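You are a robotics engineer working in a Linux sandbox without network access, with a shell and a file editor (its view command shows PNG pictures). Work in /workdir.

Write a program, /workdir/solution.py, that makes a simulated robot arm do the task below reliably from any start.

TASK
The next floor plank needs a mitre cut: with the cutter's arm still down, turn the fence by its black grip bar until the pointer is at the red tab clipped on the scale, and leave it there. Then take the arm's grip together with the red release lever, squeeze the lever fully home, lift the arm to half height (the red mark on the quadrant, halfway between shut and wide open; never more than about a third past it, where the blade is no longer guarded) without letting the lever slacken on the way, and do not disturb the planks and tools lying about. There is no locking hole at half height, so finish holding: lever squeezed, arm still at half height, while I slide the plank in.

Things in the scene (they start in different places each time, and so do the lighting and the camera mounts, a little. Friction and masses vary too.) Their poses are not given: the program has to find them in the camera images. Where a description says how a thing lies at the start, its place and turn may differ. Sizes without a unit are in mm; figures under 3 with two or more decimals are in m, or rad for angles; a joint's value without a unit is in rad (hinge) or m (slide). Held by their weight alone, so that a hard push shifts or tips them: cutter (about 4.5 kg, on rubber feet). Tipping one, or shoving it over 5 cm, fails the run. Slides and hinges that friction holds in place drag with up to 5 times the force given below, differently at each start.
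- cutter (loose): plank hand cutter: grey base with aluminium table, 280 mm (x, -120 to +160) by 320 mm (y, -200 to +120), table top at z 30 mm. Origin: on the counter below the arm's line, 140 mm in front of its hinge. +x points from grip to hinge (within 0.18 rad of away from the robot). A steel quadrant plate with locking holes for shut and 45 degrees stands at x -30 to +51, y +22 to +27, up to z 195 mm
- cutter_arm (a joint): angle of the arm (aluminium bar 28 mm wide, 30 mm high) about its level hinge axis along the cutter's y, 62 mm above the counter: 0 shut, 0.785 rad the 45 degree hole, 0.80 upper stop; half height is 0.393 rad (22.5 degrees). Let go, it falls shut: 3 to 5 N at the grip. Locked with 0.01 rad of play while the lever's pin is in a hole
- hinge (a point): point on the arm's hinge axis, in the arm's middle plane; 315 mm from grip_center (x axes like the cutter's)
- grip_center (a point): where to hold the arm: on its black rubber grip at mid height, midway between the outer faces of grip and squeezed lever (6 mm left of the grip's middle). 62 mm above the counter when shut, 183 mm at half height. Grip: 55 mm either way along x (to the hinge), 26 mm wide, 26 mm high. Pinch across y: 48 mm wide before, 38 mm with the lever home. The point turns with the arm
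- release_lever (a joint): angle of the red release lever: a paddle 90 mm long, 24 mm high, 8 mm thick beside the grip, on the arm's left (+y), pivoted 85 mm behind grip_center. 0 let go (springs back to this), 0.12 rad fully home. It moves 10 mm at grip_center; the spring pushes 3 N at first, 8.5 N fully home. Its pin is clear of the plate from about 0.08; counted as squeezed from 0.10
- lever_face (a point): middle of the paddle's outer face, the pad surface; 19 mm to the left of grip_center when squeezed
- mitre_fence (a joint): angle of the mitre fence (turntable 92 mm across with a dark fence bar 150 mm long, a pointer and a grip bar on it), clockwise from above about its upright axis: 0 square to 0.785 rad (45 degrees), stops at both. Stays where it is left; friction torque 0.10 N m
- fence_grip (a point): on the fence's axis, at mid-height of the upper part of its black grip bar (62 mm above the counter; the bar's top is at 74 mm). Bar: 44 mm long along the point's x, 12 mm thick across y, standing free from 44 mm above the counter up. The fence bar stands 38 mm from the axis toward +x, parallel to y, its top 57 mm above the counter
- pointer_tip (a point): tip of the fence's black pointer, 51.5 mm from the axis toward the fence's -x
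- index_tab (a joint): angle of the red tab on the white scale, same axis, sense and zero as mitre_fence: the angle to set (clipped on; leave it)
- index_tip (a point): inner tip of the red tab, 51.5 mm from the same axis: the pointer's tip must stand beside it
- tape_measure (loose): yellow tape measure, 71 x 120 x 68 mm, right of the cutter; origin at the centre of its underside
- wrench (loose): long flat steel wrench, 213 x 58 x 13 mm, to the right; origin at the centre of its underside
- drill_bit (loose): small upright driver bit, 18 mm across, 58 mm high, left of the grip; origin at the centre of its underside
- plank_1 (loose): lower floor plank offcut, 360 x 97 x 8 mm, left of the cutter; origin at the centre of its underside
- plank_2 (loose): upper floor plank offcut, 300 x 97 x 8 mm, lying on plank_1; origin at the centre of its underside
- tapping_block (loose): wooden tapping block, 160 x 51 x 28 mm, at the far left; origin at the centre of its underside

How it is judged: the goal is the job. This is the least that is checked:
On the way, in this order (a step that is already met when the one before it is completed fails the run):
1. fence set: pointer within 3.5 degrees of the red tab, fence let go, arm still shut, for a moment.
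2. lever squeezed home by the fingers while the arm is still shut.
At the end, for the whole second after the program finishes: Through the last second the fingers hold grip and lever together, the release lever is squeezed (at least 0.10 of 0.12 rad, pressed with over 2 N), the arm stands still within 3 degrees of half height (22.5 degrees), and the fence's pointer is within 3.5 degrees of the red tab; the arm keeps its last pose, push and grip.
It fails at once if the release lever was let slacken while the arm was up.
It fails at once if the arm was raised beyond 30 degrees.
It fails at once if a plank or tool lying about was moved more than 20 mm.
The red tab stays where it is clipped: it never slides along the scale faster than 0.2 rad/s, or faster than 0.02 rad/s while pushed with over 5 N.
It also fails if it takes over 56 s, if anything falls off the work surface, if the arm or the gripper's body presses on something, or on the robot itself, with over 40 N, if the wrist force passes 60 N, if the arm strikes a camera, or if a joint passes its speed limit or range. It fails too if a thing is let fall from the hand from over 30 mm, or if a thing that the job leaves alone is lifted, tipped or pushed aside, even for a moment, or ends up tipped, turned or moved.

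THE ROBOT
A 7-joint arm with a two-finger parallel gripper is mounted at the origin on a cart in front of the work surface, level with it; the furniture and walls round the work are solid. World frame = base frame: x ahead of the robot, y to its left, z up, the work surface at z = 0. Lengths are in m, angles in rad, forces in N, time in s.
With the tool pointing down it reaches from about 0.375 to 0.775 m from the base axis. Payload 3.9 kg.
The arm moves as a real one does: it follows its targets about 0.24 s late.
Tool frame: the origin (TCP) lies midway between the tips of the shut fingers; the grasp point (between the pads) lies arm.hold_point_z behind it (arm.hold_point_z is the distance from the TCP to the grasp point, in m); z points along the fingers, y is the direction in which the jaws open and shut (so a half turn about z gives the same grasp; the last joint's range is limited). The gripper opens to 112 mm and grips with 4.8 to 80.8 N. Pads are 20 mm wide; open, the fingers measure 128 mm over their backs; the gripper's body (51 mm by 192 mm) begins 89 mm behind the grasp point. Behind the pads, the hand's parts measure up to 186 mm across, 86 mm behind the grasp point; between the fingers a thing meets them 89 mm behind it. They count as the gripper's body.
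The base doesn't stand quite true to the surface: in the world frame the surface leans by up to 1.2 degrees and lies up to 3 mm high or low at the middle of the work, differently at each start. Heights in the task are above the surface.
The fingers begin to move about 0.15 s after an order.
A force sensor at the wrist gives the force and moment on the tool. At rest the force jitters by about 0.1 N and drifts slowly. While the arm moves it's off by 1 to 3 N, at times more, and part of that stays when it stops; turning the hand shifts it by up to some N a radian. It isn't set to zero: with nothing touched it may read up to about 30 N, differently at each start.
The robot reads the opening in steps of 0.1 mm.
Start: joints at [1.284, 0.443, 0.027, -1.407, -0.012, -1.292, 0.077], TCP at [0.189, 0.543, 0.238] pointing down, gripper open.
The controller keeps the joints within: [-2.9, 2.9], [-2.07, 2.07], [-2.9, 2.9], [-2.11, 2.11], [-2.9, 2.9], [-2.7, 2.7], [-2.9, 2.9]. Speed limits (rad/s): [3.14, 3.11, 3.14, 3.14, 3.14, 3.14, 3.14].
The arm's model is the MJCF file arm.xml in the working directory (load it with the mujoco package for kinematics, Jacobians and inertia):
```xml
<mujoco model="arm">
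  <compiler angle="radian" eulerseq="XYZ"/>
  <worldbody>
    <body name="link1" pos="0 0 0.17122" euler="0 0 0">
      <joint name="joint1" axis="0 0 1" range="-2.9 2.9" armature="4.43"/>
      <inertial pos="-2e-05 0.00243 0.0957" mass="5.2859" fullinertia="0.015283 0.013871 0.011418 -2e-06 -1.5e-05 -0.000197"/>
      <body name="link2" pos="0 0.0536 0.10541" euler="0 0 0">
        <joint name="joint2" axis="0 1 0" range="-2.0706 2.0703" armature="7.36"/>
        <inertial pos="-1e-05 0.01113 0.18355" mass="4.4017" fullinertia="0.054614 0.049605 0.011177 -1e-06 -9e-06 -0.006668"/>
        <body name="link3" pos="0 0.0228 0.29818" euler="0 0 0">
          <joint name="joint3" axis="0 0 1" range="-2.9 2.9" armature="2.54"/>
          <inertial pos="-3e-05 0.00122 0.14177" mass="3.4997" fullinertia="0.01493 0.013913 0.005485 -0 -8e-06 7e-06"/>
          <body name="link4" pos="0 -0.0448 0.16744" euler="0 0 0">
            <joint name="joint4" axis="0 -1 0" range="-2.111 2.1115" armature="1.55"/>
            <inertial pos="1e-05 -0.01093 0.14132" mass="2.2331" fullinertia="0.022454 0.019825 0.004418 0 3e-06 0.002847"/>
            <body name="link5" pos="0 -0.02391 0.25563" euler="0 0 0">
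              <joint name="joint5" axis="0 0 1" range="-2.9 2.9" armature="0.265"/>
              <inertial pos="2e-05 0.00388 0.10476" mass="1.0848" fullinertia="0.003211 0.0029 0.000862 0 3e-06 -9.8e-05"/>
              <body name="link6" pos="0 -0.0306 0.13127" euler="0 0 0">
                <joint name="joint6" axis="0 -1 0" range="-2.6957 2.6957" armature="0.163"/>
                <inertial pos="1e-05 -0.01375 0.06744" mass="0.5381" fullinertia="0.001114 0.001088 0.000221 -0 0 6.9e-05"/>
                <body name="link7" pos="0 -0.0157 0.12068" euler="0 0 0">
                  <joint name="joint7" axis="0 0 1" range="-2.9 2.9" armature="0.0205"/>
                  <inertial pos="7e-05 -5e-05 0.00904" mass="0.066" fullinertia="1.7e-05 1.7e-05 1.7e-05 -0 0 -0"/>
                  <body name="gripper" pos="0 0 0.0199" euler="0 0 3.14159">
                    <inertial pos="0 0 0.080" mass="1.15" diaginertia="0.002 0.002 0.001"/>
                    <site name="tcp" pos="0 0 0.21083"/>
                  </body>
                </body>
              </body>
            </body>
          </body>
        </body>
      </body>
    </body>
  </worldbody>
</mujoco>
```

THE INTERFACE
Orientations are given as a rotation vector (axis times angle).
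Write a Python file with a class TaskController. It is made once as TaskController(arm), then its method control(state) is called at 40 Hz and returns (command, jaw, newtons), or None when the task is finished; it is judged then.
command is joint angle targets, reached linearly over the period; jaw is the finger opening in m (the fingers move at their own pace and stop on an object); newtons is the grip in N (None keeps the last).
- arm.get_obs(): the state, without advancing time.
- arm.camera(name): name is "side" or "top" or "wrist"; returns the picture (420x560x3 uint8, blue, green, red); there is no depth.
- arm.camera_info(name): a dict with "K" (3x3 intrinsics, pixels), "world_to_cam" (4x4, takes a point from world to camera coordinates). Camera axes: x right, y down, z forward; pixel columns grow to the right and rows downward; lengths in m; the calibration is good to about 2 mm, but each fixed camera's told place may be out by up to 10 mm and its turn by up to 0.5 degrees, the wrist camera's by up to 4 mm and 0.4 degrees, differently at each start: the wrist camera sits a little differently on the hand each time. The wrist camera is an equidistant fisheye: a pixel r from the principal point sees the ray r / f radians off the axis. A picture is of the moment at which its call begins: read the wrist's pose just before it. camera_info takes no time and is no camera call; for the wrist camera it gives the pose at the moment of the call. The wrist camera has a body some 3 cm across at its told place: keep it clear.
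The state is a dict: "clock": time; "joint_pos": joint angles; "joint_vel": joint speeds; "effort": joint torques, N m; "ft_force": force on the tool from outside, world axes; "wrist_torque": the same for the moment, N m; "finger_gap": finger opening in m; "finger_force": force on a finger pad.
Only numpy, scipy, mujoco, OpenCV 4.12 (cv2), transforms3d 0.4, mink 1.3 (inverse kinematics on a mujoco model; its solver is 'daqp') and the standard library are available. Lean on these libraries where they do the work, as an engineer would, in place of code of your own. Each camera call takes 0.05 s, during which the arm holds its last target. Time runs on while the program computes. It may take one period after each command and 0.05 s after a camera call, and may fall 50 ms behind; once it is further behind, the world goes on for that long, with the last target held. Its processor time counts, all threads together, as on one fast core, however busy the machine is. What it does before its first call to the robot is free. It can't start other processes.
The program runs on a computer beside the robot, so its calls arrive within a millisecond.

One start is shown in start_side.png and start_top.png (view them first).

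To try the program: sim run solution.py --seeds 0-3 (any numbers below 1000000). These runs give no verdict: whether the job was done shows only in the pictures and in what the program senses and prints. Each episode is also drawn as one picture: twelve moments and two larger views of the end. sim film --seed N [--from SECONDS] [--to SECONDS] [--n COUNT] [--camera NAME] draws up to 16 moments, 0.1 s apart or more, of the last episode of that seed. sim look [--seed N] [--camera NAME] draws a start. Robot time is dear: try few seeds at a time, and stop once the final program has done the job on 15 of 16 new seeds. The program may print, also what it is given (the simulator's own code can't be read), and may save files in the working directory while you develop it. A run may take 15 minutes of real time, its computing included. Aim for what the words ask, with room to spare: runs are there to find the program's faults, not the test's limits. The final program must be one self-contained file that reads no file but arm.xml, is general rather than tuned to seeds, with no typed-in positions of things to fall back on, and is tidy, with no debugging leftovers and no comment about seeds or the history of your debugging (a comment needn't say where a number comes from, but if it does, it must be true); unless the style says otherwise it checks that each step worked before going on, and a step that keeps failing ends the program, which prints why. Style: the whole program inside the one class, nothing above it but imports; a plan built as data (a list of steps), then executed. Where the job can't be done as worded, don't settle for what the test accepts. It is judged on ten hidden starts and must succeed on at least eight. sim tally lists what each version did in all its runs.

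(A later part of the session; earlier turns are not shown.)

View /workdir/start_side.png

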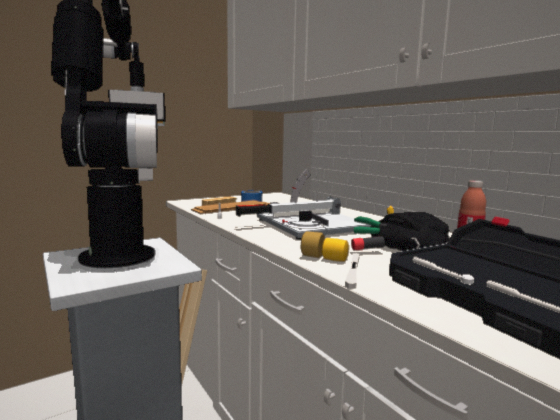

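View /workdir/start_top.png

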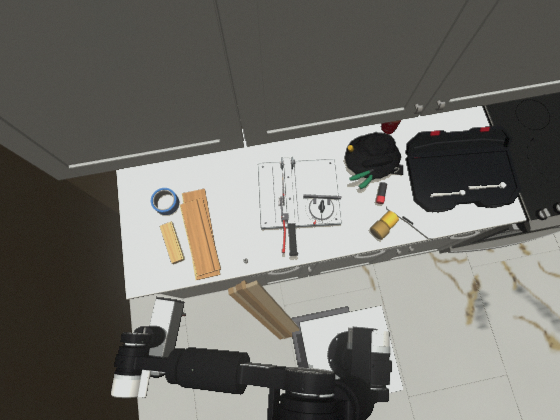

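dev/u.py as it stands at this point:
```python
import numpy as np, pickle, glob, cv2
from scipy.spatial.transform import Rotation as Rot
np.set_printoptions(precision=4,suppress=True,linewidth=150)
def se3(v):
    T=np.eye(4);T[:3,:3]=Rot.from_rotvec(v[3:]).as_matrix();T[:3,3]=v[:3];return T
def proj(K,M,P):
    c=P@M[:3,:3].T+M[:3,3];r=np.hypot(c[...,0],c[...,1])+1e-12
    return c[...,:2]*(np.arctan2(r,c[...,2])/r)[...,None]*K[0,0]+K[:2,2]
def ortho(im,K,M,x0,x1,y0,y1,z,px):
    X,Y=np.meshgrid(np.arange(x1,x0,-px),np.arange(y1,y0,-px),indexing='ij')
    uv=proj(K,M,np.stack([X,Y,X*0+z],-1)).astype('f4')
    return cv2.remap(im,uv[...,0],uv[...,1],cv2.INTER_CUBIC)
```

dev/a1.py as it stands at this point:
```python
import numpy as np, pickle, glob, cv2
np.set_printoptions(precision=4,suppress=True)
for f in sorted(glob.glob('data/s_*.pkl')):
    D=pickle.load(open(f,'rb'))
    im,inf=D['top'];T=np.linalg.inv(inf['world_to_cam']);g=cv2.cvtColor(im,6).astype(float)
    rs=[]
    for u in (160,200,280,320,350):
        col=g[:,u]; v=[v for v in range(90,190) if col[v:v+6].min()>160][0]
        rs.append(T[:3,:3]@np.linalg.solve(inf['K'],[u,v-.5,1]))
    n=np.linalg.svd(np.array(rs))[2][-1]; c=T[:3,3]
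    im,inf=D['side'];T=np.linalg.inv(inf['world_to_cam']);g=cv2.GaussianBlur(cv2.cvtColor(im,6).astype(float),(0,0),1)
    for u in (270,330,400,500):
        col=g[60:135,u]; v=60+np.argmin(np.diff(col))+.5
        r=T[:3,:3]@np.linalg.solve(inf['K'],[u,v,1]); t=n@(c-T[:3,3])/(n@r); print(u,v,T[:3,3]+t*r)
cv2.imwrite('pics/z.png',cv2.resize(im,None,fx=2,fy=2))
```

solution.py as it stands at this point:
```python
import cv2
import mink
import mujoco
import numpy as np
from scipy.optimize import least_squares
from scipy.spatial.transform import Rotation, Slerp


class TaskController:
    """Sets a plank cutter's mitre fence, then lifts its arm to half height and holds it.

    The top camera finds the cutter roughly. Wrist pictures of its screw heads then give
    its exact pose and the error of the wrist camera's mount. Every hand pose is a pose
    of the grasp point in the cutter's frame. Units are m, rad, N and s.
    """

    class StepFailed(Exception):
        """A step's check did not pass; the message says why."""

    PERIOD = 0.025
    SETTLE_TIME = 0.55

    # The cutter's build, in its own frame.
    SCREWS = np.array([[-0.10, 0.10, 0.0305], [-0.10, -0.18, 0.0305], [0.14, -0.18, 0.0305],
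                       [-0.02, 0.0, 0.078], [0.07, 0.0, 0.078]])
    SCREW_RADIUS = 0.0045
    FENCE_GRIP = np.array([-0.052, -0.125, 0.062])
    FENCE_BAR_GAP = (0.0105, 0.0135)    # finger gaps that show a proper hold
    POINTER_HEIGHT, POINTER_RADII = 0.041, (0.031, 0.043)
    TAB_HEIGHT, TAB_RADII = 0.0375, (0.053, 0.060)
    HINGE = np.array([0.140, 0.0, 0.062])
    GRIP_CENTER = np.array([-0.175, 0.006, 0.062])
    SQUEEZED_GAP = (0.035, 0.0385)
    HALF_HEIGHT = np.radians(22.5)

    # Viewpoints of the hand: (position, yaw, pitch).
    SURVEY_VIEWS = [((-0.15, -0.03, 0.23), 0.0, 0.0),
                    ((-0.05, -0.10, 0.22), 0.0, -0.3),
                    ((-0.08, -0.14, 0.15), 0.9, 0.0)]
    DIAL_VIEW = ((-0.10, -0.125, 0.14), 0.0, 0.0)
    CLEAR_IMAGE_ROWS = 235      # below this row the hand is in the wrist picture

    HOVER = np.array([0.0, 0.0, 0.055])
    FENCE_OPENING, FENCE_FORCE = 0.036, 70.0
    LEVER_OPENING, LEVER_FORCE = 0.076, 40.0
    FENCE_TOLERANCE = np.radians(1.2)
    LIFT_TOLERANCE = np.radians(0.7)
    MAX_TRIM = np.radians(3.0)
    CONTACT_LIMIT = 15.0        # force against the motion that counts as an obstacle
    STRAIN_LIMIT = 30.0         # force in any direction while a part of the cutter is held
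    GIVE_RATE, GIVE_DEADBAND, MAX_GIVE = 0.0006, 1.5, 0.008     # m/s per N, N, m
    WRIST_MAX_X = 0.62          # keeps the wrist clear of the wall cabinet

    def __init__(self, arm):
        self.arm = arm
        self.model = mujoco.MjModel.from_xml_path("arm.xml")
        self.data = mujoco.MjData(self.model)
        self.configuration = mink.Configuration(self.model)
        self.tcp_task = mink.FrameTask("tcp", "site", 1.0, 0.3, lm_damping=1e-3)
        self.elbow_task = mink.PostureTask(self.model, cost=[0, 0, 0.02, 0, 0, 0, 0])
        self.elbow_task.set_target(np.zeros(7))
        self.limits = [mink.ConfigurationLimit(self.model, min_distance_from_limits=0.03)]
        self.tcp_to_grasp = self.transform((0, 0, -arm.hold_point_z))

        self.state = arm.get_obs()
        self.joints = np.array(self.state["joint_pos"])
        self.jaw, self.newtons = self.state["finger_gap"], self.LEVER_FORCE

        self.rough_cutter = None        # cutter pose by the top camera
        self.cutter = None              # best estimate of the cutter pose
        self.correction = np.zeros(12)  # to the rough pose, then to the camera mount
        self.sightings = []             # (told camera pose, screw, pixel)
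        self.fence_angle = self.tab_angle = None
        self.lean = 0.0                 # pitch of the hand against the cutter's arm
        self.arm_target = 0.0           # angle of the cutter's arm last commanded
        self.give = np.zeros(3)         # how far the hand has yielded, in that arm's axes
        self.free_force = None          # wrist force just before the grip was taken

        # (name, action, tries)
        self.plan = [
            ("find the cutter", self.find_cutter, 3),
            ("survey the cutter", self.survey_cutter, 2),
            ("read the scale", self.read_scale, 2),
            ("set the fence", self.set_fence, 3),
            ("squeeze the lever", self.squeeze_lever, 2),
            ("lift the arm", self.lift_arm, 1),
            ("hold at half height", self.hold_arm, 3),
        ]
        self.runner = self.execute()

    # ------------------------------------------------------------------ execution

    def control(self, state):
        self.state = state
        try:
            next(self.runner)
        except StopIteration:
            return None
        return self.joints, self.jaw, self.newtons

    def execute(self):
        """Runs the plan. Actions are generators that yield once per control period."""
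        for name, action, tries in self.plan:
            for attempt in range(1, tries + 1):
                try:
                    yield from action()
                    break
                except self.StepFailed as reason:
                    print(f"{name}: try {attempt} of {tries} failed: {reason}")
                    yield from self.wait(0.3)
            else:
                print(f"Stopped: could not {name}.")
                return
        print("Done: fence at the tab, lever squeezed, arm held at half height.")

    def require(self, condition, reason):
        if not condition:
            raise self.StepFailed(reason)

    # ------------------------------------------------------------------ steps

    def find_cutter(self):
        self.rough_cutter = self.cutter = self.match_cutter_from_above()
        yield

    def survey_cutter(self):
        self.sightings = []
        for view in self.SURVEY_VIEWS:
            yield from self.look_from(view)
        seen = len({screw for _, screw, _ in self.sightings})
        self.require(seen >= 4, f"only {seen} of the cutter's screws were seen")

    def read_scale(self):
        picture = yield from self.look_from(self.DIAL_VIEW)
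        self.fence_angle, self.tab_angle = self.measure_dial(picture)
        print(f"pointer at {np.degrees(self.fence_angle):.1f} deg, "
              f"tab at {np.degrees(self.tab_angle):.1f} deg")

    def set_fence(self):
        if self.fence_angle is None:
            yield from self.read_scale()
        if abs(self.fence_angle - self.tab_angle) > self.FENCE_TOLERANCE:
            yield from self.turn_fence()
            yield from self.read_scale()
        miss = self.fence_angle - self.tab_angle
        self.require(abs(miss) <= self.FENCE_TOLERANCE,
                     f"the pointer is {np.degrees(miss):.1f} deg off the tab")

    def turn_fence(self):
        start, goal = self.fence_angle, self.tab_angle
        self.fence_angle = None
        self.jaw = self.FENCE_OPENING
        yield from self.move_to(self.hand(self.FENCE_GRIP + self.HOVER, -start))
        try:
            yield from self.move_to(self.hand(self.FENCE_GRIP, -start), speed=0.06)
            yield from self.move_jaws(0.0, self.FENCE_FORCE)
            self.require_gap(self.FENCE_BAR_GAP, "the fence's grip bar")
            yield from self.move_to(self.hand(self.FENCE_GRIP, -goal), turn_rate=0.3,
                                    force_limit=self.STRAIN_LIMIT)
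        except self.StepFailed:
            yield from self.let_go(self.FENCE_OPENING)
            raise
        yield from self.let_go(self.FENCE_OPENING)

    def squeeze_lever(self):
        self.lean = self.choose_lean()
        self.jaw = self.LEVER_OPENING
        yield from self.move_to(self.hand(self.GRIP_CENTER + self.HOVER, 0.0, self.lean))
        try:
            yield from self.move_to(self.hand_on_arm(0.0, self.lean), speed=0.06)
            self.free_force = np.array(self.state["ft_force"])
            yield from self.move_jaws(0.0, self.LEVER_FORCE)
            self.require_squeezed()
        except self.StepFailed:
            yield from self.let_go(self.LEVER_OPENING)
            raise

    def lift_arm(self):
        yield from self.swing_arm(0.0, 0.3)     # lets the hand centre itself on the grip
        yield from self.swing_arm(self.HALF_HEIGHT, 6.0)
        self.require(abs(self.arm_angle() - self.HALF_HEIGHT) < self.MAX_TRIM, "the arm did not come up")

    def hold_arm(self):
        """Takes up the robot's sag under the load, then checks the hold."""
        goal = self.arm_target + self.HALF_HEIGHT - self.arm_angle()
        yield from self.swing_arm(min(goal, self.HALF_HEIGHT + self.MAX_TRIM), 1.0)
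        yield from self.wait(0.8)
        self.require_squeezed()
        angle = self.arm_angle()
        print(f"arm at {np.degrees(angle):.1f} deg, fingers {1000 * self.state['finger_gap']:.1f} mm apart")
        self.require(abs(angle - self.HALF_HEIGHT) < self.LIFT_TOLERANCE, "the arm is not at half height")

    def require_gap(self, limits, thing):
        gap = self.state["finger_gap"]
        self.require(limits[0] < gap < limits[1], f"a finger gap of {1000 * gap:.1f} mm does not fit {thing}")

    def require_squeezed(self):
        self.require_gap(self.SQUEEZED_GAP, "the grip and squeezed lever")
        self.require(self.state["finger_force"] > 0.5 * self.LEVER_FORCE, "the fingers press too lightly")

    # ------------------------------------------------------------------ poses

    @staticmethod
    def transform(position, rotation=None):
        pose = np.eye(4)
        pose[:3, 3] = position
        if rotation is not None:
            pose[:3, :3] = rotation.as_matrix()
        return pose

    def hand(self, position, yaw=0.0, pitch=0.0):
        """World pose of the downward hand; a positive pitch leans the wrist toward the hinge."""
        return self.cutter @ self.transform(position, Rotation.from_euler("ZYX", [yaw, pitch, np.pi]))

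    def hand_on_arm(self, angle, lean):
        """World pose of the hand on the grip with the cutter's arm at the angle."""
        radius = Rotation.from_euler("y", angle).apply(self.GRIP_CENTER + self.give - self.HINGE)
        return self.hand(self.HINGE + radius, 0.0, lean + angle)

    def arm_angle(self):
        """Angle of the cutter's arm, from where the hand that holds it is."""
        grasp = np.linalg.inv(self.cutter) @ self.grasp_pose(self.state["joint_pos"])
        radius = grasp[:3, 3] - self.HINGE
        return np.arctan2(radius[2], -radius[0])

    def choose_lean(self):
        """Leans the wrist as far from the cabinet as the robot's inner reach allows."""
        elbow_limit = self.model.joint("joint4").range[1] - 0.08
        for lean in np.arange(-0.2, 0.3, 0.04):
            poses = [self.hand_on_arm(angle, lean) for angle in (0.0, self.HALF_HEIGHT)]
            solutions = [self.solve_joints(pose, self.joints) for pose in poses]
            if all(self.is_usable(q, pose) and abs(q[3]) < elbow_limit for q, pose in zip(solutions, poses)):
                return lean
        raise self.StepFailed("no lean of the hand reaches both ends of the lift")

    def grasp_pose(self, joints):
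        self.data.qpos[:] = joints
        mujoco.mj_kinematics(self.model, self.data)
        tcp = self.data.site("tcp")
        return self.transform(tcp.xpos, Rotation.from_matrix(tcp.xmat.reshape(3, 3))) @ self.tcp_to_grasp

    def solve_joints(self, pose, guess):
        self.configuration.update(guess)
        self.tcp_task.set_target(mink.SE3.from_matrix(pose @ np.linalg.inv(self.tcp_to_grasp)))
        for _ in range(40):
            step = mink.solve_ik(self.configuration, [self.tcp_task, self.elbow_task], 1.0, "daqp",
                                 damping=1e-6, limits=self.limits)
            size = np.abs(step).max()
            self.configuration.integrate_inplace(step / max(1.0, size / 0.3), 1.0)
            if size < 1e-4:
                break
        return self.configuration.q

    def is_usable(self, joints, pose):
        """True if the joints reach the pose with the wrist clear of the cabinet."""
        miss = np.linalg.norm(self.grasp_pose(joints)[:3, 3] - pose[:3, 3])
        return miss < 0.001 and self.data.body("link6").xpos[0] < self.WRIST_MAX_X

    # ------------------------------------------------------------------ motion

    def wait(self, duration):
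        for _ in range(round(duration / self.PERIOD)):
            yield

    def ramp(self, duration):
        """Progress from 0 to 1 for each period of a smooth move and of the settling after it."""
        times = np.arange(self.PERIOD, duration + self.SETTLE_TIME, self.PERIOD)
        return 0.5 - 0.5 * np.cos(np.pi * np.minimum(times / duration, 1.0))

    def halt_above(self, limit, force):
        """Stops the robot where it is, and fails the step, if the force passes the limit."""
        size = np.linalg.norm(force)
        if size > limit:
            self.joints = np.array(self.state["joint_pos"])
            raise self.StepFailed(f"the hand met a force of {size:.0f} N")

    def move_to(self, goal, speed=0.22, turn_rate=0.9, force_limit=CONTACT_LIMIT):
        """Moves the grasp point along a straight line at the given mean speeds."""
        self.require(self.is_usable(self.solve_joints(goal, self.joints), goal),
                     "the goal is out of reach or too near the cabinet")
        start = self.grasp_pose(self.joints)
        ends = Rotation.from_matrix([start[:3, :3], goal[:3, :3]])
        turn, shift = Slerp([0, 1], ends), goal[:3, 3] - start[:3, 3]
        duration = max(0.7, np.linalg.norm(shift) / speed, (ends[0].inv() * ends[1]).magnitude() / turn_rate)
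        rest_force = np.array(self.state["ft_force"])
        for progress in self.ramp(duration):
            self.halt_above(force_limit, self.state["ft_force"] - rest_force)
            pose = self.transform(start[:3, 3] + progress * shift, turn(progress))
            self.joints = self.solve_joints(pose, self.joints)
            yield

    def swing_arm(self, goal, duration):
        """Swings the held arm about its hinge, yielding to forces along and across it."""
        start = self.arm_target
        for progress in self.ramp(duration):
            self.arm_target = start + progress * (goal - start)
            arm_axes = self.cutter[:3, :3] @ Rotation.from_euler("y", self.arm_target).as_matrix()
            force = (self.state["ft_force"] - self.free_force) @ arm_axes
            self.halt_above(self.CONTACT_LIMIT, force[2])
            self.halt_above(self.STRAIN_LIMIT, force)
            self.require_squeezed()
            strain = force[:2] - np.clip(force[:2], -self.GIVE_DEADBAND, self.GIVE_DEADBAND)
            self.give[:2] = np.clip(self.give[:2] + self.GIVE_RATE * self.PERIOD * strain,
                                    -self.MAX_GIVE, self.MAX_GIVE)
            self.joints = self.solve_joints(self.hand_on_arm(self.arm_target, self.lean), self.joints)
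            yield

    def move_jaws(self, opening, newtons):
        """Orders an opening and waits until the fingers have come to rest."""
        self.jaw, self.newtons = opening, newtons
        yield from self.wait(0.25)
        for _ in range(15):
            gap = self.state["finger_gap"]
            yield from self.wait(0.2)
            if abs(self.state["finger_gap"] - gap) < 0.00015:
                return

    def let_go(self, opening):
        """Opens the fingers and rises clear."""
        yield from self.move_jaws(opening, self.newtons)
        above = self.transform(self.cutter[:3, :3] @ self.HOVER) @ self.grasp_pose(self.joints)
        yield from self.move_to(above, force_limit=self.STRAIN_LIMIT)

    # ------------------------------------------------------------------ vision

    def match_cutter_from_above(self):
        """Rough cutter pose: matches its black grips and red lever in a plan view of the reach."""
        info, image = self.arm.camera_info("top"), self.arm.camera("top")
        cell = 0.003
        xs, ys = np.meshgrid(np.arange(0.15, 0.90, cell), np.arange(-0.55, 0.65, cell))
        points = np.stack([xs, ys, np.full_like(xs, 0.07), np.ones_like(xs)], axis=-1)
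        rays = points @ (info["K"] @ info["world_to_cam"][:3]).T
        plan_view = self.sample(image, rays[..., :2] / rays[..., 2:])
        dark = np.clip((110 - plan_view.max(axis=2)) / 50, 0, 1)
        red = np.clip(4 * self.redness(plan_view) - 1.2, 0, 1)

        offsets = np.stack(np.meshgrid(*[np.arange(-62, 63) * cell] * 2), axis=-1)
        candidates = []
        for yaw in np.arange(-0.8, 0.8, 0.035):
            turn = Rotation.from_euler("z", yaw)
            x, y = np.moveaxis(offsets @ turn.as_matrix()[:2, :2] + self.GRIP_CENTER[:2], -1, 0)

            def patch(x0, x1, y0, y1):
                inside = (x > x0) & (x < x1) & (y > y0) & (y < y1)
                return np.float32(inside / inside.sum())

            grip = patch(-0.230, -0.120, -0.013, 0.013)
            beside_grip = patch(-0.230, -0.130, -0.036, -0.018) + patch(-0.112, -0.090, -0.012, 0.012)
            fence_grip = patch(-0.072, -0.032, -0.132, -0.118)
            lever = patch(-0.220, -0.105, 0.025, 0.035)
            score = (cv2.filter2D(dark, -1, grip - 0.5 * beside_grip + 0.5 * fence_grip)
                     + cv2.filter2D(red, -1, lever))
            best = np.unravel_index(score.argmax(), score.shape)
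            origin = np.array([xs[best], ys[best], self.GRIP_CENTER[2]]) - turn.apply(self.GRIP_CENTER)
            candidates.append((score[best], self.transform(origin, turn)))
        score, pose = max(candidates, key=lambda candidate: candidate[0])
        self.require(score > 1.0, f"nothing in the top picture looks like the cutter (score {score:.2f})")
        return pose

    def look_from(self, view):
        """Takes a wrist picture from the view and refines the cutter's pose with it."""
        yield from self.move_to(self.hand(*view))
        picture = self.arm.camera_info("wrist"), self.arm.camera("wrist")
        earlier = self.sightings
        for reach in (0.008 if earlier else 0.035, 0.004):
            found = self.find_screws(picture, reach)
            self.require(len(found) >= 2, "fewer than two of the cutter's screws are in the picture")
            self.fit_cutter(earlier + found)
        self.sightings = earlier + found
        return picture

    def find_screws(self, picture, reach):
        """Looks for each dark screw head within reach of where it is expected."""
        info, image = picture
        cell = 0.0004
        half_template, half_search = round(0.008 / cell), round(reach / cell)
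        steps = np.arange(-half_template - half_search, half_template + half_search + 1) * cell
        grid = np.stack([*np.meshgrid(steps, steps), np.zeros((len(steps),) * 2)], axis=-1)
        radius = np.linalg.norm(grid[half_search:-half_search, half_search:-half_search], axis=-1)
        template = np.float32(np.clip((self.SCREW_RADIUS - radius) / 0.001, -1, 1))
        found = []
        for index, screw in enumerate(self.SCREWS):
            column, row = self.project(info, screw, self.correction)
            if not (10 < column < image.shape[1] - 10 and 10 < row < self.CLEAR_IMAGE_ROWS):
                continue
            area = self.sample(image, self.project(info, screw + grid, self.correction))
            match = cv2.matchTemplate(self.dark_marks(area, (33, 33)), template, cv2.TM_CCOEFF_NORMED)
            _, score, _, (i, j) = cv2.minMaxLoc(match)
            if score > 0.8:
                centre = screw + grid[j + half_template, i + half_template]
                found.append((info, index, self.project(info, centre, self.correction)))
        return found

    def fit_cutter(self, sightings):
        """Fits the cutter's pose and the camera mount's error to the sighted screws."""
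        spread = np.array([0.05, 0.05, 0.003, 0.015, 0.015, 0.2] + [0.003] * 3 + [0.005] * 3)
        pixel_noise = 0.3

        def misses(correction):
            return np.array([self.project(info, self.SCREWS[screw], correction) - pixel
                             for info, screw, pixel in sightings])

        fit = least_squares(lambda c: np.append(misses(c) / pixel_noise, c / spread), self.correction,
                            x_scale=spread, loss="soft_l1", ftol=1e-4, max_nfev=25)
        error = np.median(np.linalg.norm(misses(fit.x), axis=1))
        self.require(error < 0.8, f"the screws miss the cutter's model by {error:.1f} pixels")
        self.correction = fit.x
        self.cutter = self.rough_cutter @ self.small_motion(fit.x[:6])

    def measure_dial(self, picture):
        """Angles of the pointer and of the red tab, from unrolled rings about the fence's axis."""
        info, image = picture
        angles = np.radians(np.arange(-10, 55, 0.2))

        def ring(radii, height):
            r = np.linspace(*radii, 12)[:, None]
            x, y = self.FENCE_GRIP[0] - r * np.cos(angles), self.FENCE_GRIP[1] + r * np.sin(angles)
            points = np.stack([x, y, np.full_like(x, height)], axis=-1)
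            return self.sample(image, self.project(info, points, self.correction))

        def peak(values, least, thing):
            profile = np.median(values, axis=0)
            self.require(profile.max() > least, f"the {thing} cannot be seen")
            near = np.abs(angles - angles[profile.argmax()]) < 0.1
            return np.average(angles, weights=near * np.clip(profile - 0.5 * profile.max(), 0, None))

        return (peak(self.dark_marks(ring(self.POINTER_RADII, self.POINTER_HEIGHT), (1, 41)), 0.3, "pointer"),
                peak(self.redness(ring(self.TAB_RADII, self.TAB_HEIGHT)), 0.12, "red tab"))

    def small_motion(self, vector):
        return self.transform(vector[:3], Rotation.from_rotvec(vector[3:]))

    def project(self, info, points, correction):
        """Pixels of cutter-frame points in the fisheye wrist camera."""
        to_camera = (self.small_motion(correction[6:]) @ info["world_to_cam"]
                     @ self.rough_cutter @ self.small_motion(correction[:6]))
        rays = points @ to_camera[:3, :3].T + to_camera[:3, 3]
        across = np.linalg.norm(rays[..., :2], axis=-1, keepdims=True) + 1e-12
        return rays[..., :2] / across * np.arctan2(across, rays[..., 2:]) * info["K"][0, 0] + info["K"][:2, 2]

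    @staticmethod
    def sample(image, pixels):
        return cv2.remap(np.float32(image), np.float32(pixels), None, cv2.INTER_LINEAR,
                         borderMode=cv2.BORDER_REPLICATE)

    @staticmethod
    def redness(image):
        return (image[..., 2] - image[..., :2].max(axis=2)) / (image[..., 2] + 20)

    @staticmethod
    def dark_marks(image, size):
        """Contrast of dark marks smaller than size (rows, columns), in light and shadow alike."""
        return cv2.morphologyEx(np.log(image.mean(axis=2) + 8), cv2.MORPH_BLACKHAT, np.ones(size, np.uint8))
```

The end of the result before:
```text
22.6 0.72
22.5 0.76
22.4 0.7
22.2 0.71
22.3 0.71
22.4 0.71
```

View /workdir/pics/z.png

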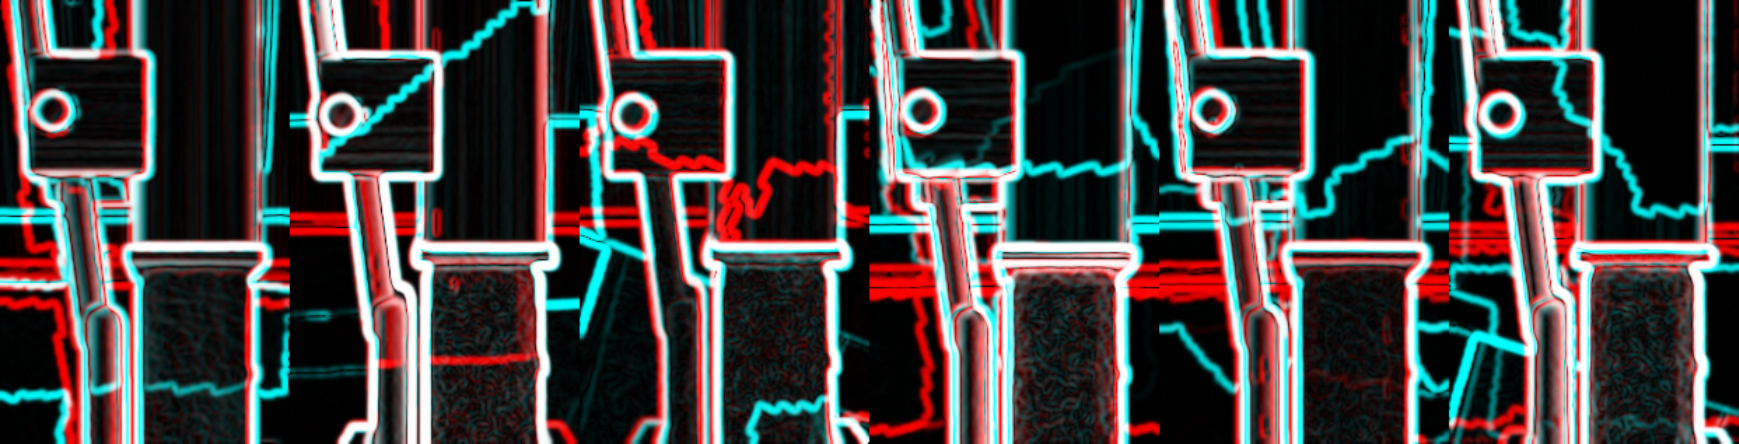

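```bash
cd /workdir; sed -n 1,260p solution.py; md5sum solution.py; sim run solution.py --seeds 100-107
```

```text
import cv2
import mink
import mujoco
import numpy as np
from scipy.optimize import least_squares
from scipy.spatial.transform import Rotation, Slerp


class TaskController:
    """Sets a plank cutter's mitre fence, then lifts its arm to half height and holds it.

    The top camera finds the cutter roughly. Wrist pictures of its screw heads then give
    its exact pose and the error of the wrist camera's mount. Every hand pose is a pose
    of the grasp point in the cutter's frame. Units are m, rad, N and s.
    """

    class StepFailed(Exception):
        """A step's check did not pass; the message says why."""

    PERIOD = 0.025
    SETTLE_TIME = 0.55

    # The cutter's build, in its own frame.
    SCREWS = np.array([[-0.10, 0.10, 0.0305], [-0.10, -0.18, 0.0305], [0.14, -0.18, 0.0305],
                       [-0.02, 0.0, 0.078], [0.07, 0.0, 0.078]])
    SCREW_RADIUS = 0.0045
    FENCE_GRIP = np.array([-0.052, -0.125, 0.062])
    FENCE_BAR_GAP = (0.0105, 0.0135)    # finger gaps that show a proper hold
    POINTER_HEIGHT, POINTER_RADII = 0.041, (0.031, 0.043)
    TAB_HEIGHT, TAB_RADII = 0.0375, (0.053, 0.060)
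    HINGE = np.array([0.140, 0.0, 0.062])
    GRIP_CENTER = np.array([-0.175, 0.006, 0.062])
    SQUEEZED_GAP = (0.035, 0.0385)
    HALF_HEIGHT = np.radians(22.5)

    # Viewpoints of the hand: (position, yaw, pitch).
    SURVEY_VIEWS = [((-0.15, -0.03, 0.23), 0.0, 0.0),
                    ((-0.05, -0.10, 0.22), 0.0, -0.3),
                    ((-0.08, -0.14, 0.15), 0.9, 0.0)]
    DIAL_VIEW = ((-0.10, -0.125, 0.14), 0.0, 0.0)
    CLEAR_IMAGE_ROWS = 235      # below this row the hand is in the wrist picture

    HOVER = np.array([0.0, 0.0, 0.055])
    FENCE_OPENING, FENCE_FORCE = 0.036, 70.0
    LEVER_OPENING, LEVER_FORCE = 0.076, 40.0
    FENCE_TOLERANCE = np.radians(1.2)
    LIFT_TOLERANCE = np.radians(0.7)
    MAX_TRIM = np.radians(3.0)
    CONTACT_LIMIT = 15.0        # force against the motion that counts as an obstacle
    STRAIN_LIMIT = 30.0         # force in any direction while a part of the cutter is held
    GIVE_RATE, GIVE_DEADBAND, MAX_GIVE = 0.0006, 1.5, 0.008     # m/s per N, N, m
    WRIST_MAX_X = 0.62          # keeps the wrist clear of the wall cabinet

    def __init__(self, arm):
        self.arm = arm
        self.model = mujoco.MjModel.from_xml_path("arm.xml")
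        self.data = mujoco.MjData(self.model)
        self.configuration = mink.Configuration(self.model)
        self.tcp_task = mink.FrameTask("tcp", "site", 1.0, 0.3, lm_damping=1e-3)
        self.elbow_task = mink.PostureTask(self.model, cost=[0, 0, 0.02, 0, 0, 0, 0])
        self.elbow_task.set_target(np.zeros(7))
        self.limits = [mink.ConfigurationLimit(self.model, min_distance_from_limits=0.03)]
        self.tcp_to_grasp = self.transform((0, 0, -arm.hold_point_z))

        self.state = arm.get_obs()
        self.joints = np.array(self.state["joint_pos"])
        self.jaw, self.newtons = self.state["finger_gap"], self.LEVER_FORCE

        self.rough_cutter = None        # cutter pose by the top camera
        self.cutter = None              # best estimate of the cutter pose
        self.correction = np.zeros(12)  # to the rough pose, then to the camera mount
        self.sightings = []             # (told camera pose, screw, pixel)
        self.fence_angle = self.tab_angle = None
        self.lean = 0.0                 # pitch of the hand against the cutter's arm
        self.arm_target = 0.0           # angle of the cutter's arm last commanded
        self.give = np.zeros(3)         # how far the hand has yielded, in that arm's axes
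        self.free_force = None          # wrist force just before the grip was taken

        # (name, action, tries)
        self.plan = [
            ("find the cutter", self.find_cutter, 3),
            ("survey the cutter", self.survey_cutter, 2),
            ("read the scale", self.read_scale, 2),
            ("set the fence", self.set_fence, 3),
            ("squeeze the lever", self.squeeze_lever, 2),
            ("lift the arm", self.lift_arm, 1),
            ("hold at half height", self.hold_arm, 3),
        ]
        self.runner = self.execute()

    # ------------------------------------------------------------------ execution

    def control(self, state):
        self.state = state
        try:
            next(self.runner)
        except StopIteration:
            return None
        return self.joints, self.jaw, self.newtons

    def execute(self):
        """Runs the plan. Actions are generators that yield once per control period."""
        for name, action, tries in self.plan:
            for attempt in range(1, tries + 1):
                try:
                    yield from action()
                    break
                except self.StepFailed as reason:
                    print(f"{name}: try {attempt} of {tries} failed: {reason}")
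                    yield from self.wait(0.3)
            else:
                print(f"Stopped: could not {name}.")
                return
        print("Done: fence at the tab, lever squeezed, arm held at half height.")

    def require(self, condition, reason):
        if not condition:
            raise self.StepFailed(reason)

    # ------------------------------------------------------------------ steps

    def find_cutter(self):
        self.rough_cutter = self.cutter = self.match_cutter_from_above()
        yield

    def survey_cutter(self):
        self.sightings = []
        for view in self.SURVEY_VIEWS:
            yield from self.look_from(view)
        seen = len({screw for _, screw, _ in self.sightings})
        self.require(seen >= 4, f"only {seen} of the cutter's screws were seen")

    def read_scale(self):
        picture = yield from self.look_from(self.DIAL_VIEW)
        self.fence_angle, self.tab_angle = self.measure_dial(picture)
        print(f"pointer at {np.degrees(self.fence_angle):.1f} deg, "
              f"tab at {np.degrees(self.tab_angle):.1f} deg")

    def set_fence(self):
        if self.fence_angle is None:
            yield from self.read_scale()
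        if abs(self.fence_angle - self.tab_angle) > self.FENCE_TOLERANCE:
            yield from self.turn_fence()
            yield from self.read_scale()
        miss = self.fence_angle - self.tab_angle
        self.require(abs(miss) <= self.FENCE_TOLERANCE,
                     f"the pointer is {np.degrees(miss):.1f} deg off the tab")

    def turn_fence(self):
        start, goal = self.fence_angle, self.tab_angle
        self.fence_angle = None
        self.jaw = self.FENCE_OPENING
        yield from self.move_to(self.hand(self.FENCE_GRIP + self.HOVER, -start))
        try:
            yield from self.move_to(self.hand(self.FENCE_GRIP, -start), speed=0.06)
            yield from self.move_jaws(0.0, self.FENCE_FORCE)
            self.require_gap(self.FENCE_BAR_GAP, "the fence's grip bar")
            yield from self.move_to(self.hand(self.FENCE_GRIP, -goal), turn_rate=0.3,
                                    force_limit=self.STRAIN_LIMIT)
        except self.StepFailed:
            yield from self.let_go(self.FENCE_OPENING)
            raise
        yield from self.let_go(self.FENCE_OPENING)

    def squeeze_lever(self):
        self.lean = self.choose_lean()
        self.jaw = self.LEVER_OPENING
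        yield from self.move_to(self.hand(self.GRIP_CENTER + self.HOVER, 0.0, self.lean))
        try:
            yield from self.move_to(self.hand_on_arm(0.0, self.lean), speed=0.06)
            self.free_force = np.array(self.state["ft_force"])
            yield from self.move_jaws(0.0, self.LEVER_FORCE)
            self.require_squeezed()
        except self.StepFailed:
            yield from self.let_go(self.LEVER_OPENING)
            raise

    def lift_arm(self):
        yield from self.swing_arm(0.0, 0.3)     # lets the hand centre itself on the grip
        yield from self.swing_arm(self.HALF_HEIGHT, 6.0)
        self.require(abs(self.arm_angle() - self.HALF_HEIGHT) < self.MAX_TRIM, "the arm did not come up")

    def hold_arm(self):
        """Takes up the robot's sag under the load, then checks the hold."""
        goal = self.arm_target + self.HALF_HEIGHT - self.arm_angle()
        yield from self.swing_arm(min(goal, self.HALF_HEIGHT + self.MAX_TRIM), 1.0)
        yield from self.wait(0.8)
        self.require_squeezed()
        angle = self.arm_angle()
        print(f"arm at {np.degrees(angle):.1f} deg, fingers {1000 * self.state['finger_gap']:.1f} mm apart")
        self.require(abs(angle - self.HALF_HEIGHT) < self.LIFT_TOLERANCE, "the arm is not at half height")

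    def require_gap(self, limits, thing):
        gap = self.state["finger_gap"]
        self.require(limits[0] < gap < limits[1], f"a finger gap of {1000 * gap:.1f} mm does not fit {thing}")

    def require_squeezed(self):
        self.require_gap(self.SQUEEZED_GAP, "the grip and squeezed lever")
        self.require(self.state["finger_force"] > 0.5 * self.LEVER_FORCE, "the fingers press too lightly")

    # ------------------------------------------------------------------ poses

    @staticmethod
    def transform(position, rotation=None):
        pose = np.eye(4)
        pose[:3, 3] = position
        if rotation is not None:
            pose[:3, :3] = rotation.as_matrix()
        return pose

    def hand(self, position, yaw=0.0, pitch=0.0):
        """World pose of the downward hand; a positive pitch leans the wrist toward the hinge."""
        return self.cutter @ self.transform(position, Rotation.from_euler("ZYX", [yaw, pitch, np.pi]))

    def hand_on_arm(self, angle, lean):
        """World pose of the hand on the grip with the cutter's arm at the angle."""
        radius = Rotation.from_euler("y", angle).apply(self.GRIP_CENTER + self.give - self.HINGE)
        return self.hand(self.HINGE + radius, 0.0, lean + angle)

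    def arm_angle(self):
        """Angle of the cutter's arm, from where the hand that holds it is."""
        grasp = np.linalg.inv(self.cutter) @ self.grasp_pose(self.state["joint_pos"])
        radius = grasp[:3, 3] - self.HINGE
        return np.arctan2(radius[2], -radius[0])

    def choose_lean(self):
        """Leans the wrist as far from the cabinet as the robot's inner reach allows."""
        elbow_limit = self.model.joint("joint4").range[1] - 0.08
        for lean in np.arange(-0.2, 0.3, 0.04):
            poses = [self.hand_on_arm(angle, lean) for angle in (0.0, self.HALF_HEIGHT)]
            solutions = [self.solve_joints(pose, self.joints) for pose in poses]
            if all(self.is_usable(q, pose) and abs(q[3]) < elbow_limit for q, pose in zip(solutions, poses)):
                return lean
        raise self.StepFailed("no lean of the hand reaches both ends of the lift")

    def grasp_pose(self, joints):
        self.data.qpos[:] = joints
        mujoco.mj_kinematics(self.model, self.data)
        tcp = self.data.site("tcp")
        return self.transform(tcp.xpos, Rotation.from_matrix(tcp.xmat.reshape(3, 3))) @ self.tcp_to_grasp

    def solve_joints(self, pose, guess):
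        self.configuration.update(guess)
        self.tcp_task.set_target(mink.SE3.from_matrix(pose @ np.linalg.inv(self.tcp_to_grasp)))
        for _ in range(40):
            step = mink.solve_ik(self.configuration, [self.tcp_task, self.elbow_task], 1.0, "daqp",
                                 damping=1e-6, limits=self.limits)
            size = np.abs(step).max()
            self.configuration.integrate_inplace(step / max(1.0, size / 0.3), 1.0)
            if size < 1e-4:
                break
        return self.configuration.q

    def is_usable(self, joints, pose):
        """True if the joints reach the pose with the wrist clear of the cabinet."""
        miss = np.linalg.norm(self.grasp_pose(joints)[:3, 3] - pose[:3, 3])
        return miss < 0.001 and self.data.body("link6").xpos[0] < self.WRIST_MAX_X

    # ------------------------------------------------------------------ motion

0ac19816612f9c068f44de9bf6fa2552  solution.py
seed 100: ran (2.18 s, 0.2 s of it while the program computed)
  peaks (forces smoothed over 0.04 s; joint_speed as a share of its limit): {'wrist_N': 0.01, 'joint_speed': 0.0}
  printed:
    survey the cutter: try 1 of 2 failed: the goal is out of reach or too near the cabinet
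    survey the cutter: try 2 of 2 failed: the goal is out of reach or too near the cabinet
    Stopped: could not survey the cutter.
seed 101: ran (31.46 s, 0.18 s of it while the program computed)
  peaks (forces smoothed over 0.04 s; joint_speed as a share of its limit): {'wrist_N': 10.61, 'joint_speed': 0.42}
  printed:
    pointer at 2.0 deg, tab at 38.8 deg
    pointer at 38.8 deg, tab at 38.9 deg
    arm at 22.5 deg, fingers 36.8 mm apart
    Done: fence at the tab, lever squeezed, arm held at half height.
seed 102: ran (30.97 s, 0.25 s of it while the program computed)
  peaks (forces smoothed over 0.04 s; joint_speed as a share of its limit): {'wrist_N': 14.04, 'joint_speed': 0.41}
  printed:
    pointer at 4.9 deg, tab at 30.5 deg
    pointer at 30.5 deg, tab at 30.4 deg
    arm at 22.5 deg, fingers 36.7 mm apart
    Done: fence at the tab, lever squeezed, arm held at half height.
seed 103: ran (30.18 s, 0.21 s of it while the program computed)
  peaks (forces smoothed over 0.04 s; joint_speed as a share of its limit): {'wrist_N': 8.73, 'joint_speed': 0.44}
  printed:
    pointer at 6.1 deg, tab at 23.9 deg
    pointer at 23.6 deg, tab at 23.9 deg
    arm at 22.5 deg, fingers 36.8 mm apart
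    Done: fence at the tab, lever squeezed, arm held at half height.
seed 104: ran (31.14 s, 0.29 s of it while the program computed)
  peaks (forces smoothed over 0.04 s; joint_speed as a share of its limit): {'wrist_N': 7.89, 'joint_speed': 0.54}
  printed:
    pointer at 2.9 deg, tab at 35.7 deg
    pointer at 35.2 deg, tab at 35.9 deg
    arm at 22.5 deg, fingers 36.8 mm apart
    Done: fence at the tab, lever squeezed, arm held at half height.
seed 105: ran (30.52 s, 0.24 s of it while the program computed)
  peaks (forces smoothed over 0.04 s; joint_speed as a share of its limit): {'wrist_N': 9.83, 'joint_speed': 0.51}
  printed:
    pointer at 3.0 deg, tab at 25.6 deg
    pointer at 25.3 deg, tab at 25.6 deg
    arm at 22.5 deg, fingers 36.7 mm apart
    Done: fence at the tab, lever squeezed, arm held at half height.
seed 106: ran (30.35 s, 0.23 s of it while the program computed)
  peaks (forces smoothed over 0.04 s; joint_speed as a share of its limit): {'wrist_N': 11.66, 'joint_speed': 0.45}
  printed:
    pointer at 6.6 deg, tab at 24.3 deg
    pointer at 24.0 deg, tab at 24.3 deg
    arm at 22.5 deg, fingers 36.8 mm apart
    Done: fence at the tab, lever squeezed, arm held at half height.
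seed 107: ran (30.57 s, 0.2 s of it while the program computed)
  peaks (forces smoothed over 0.04 s; joint_speed as a share of its limit): {'wrist_N': 11.29, 'joint_speed': 0.45}
  printed:
    pointer at 3.3 deg, tab at 23.3 deg
    pointer at 23.0 deg, tab at 23.2 deg
    arm at 22.5 deg, fingers 36.8 mm apart
    Done: fence at the tab, lever squeezed, arm held at half height.
seed 100 drawn, picture: /workdir/pics/film_22_100.png
seed 101 drawn, picture: /workdir/pics/film_22_101.png
seed 102 drawn, picture: /workdir/pics/film_22_102.png
seed 103 drawn, picture: /workdir/pics/film_22_103.png
seed 104 drawn, picture: /workdir/pics/film_22_104.png
seed 105 drawn, picture: /workdir/pics/film_22_105.png
seed 106 drawn, picture: /workdir/pics/film_22_106.png
seed 107 drawn, picture: /workdir/pics/film_22_107.png
8 run
```

```bash
cd /workdir; cat solution.py dev/wrap.txt > dev/t.py; sim run dev/t.py --seeds 100; python - <<'E'
import sys;sys.path[:0]=['dev','.']
from u import *
D=pickle.load(open(sorted(glob.glob('data/r_*.pkl'))[-1],'rb'));p=D['pics'][0]
im=p[2].copy();M=p[1]['K']@(p[1]['world_to_cam']@D['R'])[:3]
for X in ([-.175,0,.07,1],[-.052,-.125,.07,1],[.14,0,.07,1]):
    u=M@X;cv2.circle(im,(u[:2]/u[2]).astype(int),2,(0,255,0),-1)
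cv2.imwrite('pics/z.png',cv2.resize(im,None,fx=2,fy=2))
E
```

View /workdir/pics/z.png

```text
seed 100: ran (2.27 s, 0.14 s of it while the program computed)
  peaks (forces smoothed over 0.04 s; joint_speed as a share of its limit): {'wrist_N': 0.02, 'joint_speed': 0.0}
  printed:
    survey the cutter: try 1 of 2 failed: the goal is out of reach or too near the cabinet
    survey the cutter: try 2 of 2 failed: the goal is out of reach or too near the cabinet
    Stopped: could not survey the cutter.
    corr [0. 0. 0. 0. 0. 0. 0. 0. 0. 0. 0. 0.] lean 0.0 n 0 C [ 0.7956 -0.4697  0.    ] -0.7999999999999999
seed 100 drawn, picture: /workdir/pics/film_23_100.png
1 run
```

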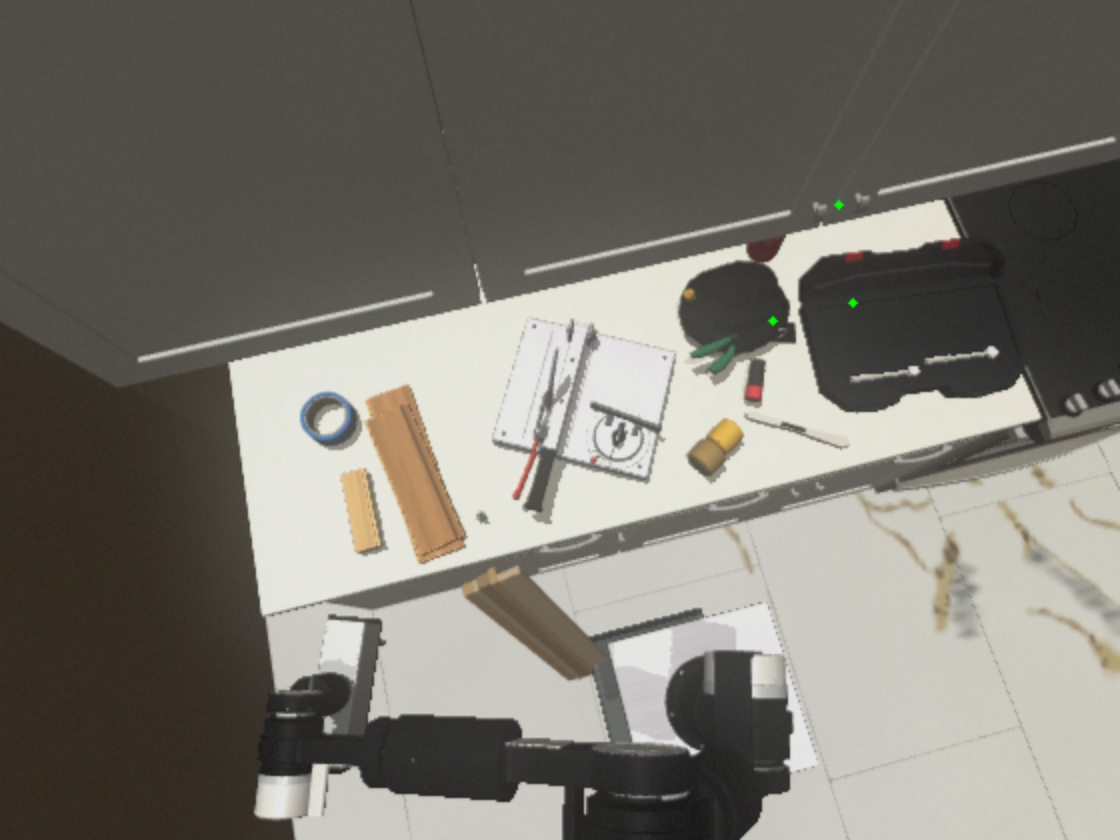

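```bash
cd /workdir; python - <<'E'
s=open('solution.py').read()
def rep(a,b):
    global s
    assert s.count(a)==1,a
    s=s.replace(a,b)
rep('''        dark = np.clip((110 - plan_view.max(axis=2)) / 50, 0, 1)
        red = np.clip(4 * self.redness(plan_view) - 1.2, 0, 1)
''','''        dark = np.minimum(self.dark_marks(plan_view, (19, 19)) / 0.7, 1)
        red = np.minimum(cv2.morphologyEx(self.redness(plan_view), cv2.MORPH_TOPHAT, np.ones((7, 7))) / 0.35, 1)
''')
i=s.index("            grip = patch(");j=s.index("            best = np.unravel")
s=s[:i]+'''            grip = patch(-0.230, -0.120, -0.013, 0.013)
            beside_grip = patch(-0.230, -0.130, -0.036, -0.018) + patch(-0.112, -0.090, -0.012, 0.012)
            fence_grip = patch(-0.072, -0.032, -0.132, -0.118)
            beside_fence_grip = patch(-0.080, -0.050, -0.110, -0.090) + patch(-0.080, -0.050, -0.160, -0.140)
            lever = patch(-0.220, -0.105, 0.025, 0.035)
            cues = [cv2.filter2D(dark, -1, grip - 0.25 * beside_grip),
                    cv2.filter2D(dark, -1, fence_grip - 0.25 * beside_fence_grip),
                    cv2.filter2D(red, -1, lever)]
            score = np.prod(np.maximum(cues, 0), axis=0)
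'''+s[j:]
rep("score > 1.0,","score > 0.12,")
open('solution.py','w').write(s)
E
mkdir -p looks; for n in $(seq 200 247); do p=$(sim look --seed $n --camera top | sed 's/picture: //'); cp $p looks/$n.png; done
cat > dev/b1.py <<'E'
from u import *
src=open('solution.py').read().replace('''            candidates.append(''','''            self.maps.append(score);self.xs,self.ys=xs,ys
            candidates.append(''').replace("score > 0.12","True");exec(src)
def run(im,inf):
    class A:
        hold_point_z=.0115
        def get_obs(s):return dict(joint_pos=np.zeros(7),finger_gap=.1)
        def camera(s,n):return im
        def camera_info(s,n):return inf
    c=TaskController(A());c.maps=[];T=c.match_cutter_from_above();m=np.max(c.maps,0);g=T@np.r_[c.GRIP_CENTER,1]
    return c,T,m.max(),m[np.hypot(c.xs-g[0],c.ys-g[1])>.07].max()
for f in sorted(glob.glob('data/r_*.pkl'))[1:]:
    D=pickle.load(open(f,'rb'));p=D['pics'][0];c,T,a,b=run(p[2],p[1])
    print('%.2f %.2f'%(a,b),np.linalg.norm((c.SCREWS@(D['C']-T)[:3,:3].T+(D['C']-T)[:3,3])[:,:2],axis=1).round(3),T[:2,3])
inf=pickle.load(open(sorted(glob.glob('data/s_*.pkl'))[0],'rb'))['top'][1];o=[];S=[]
for f in sorted(glob.glob('looks/*.png')):
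    im=cv2.imread(f);c,T,a,b=run(im,inf);S.append((a,b,np.arctan2(T[1,0],T[0,0])));M=inf['K']@(inf['world_to_cam']@T)[:3]
    for X in ([-.175,0,.07,1],[-.052,-.125,.07,1],[.14,0,.07,1]):
        u=M@X;cv2.circle(im,(u[:2]/u[2]).round().astype(int),1,(0,255,0),-1)
    t=cv2.resize(im[135:280,215:360],(215,215));cv2.putText(t,'%s %.2f %.2f'%(f[6:9],a,b),(2,14),0,.5,(255,0,0),2);o.append(t)
S=np.array(S);print(S.min(0),S.max(0))
cv2.imwrite('pics/z.png',np.vstack([np.hstack(o[i:i+8]) for i in range(0,48,8)]))
E
python dev/b1.py
```

View /workdir/pics/z.png

```text
0.61 0.05 [0.011 0.005 0.009 0.009 0.01 ] [0.6092 0.2096]
0.66 0.09 [0.016 0.018 0.016 0.016 0.016] [0.6381 0.1525]
0.59 0.08 [0.011 0.002 0.009 0.007 0.009] [0.5935 0.1286]
0.69 0.06 [0.006 0.01  0.014 0.008 0.01 ] [0.5669 0.1827]
0.73 0.07 [0.002 0.009 0.011 0.005 0.007] [0.6448 0.1769]
0.70 0.05 [0.009 0.014 0.015 0.011 0.012] [0.6365 0.1495]
0.62 0.05 [0.001 0.002 0.001 0.001 0.001] [0.5982 0.1502]
0.58 0.06 [0.607 0.542 0.584 0.596 0.611] [0.6259 0.1048]
[ 0.2918  0.0384 -0.625 ] [0.723  0.1066 0.635 ]
```

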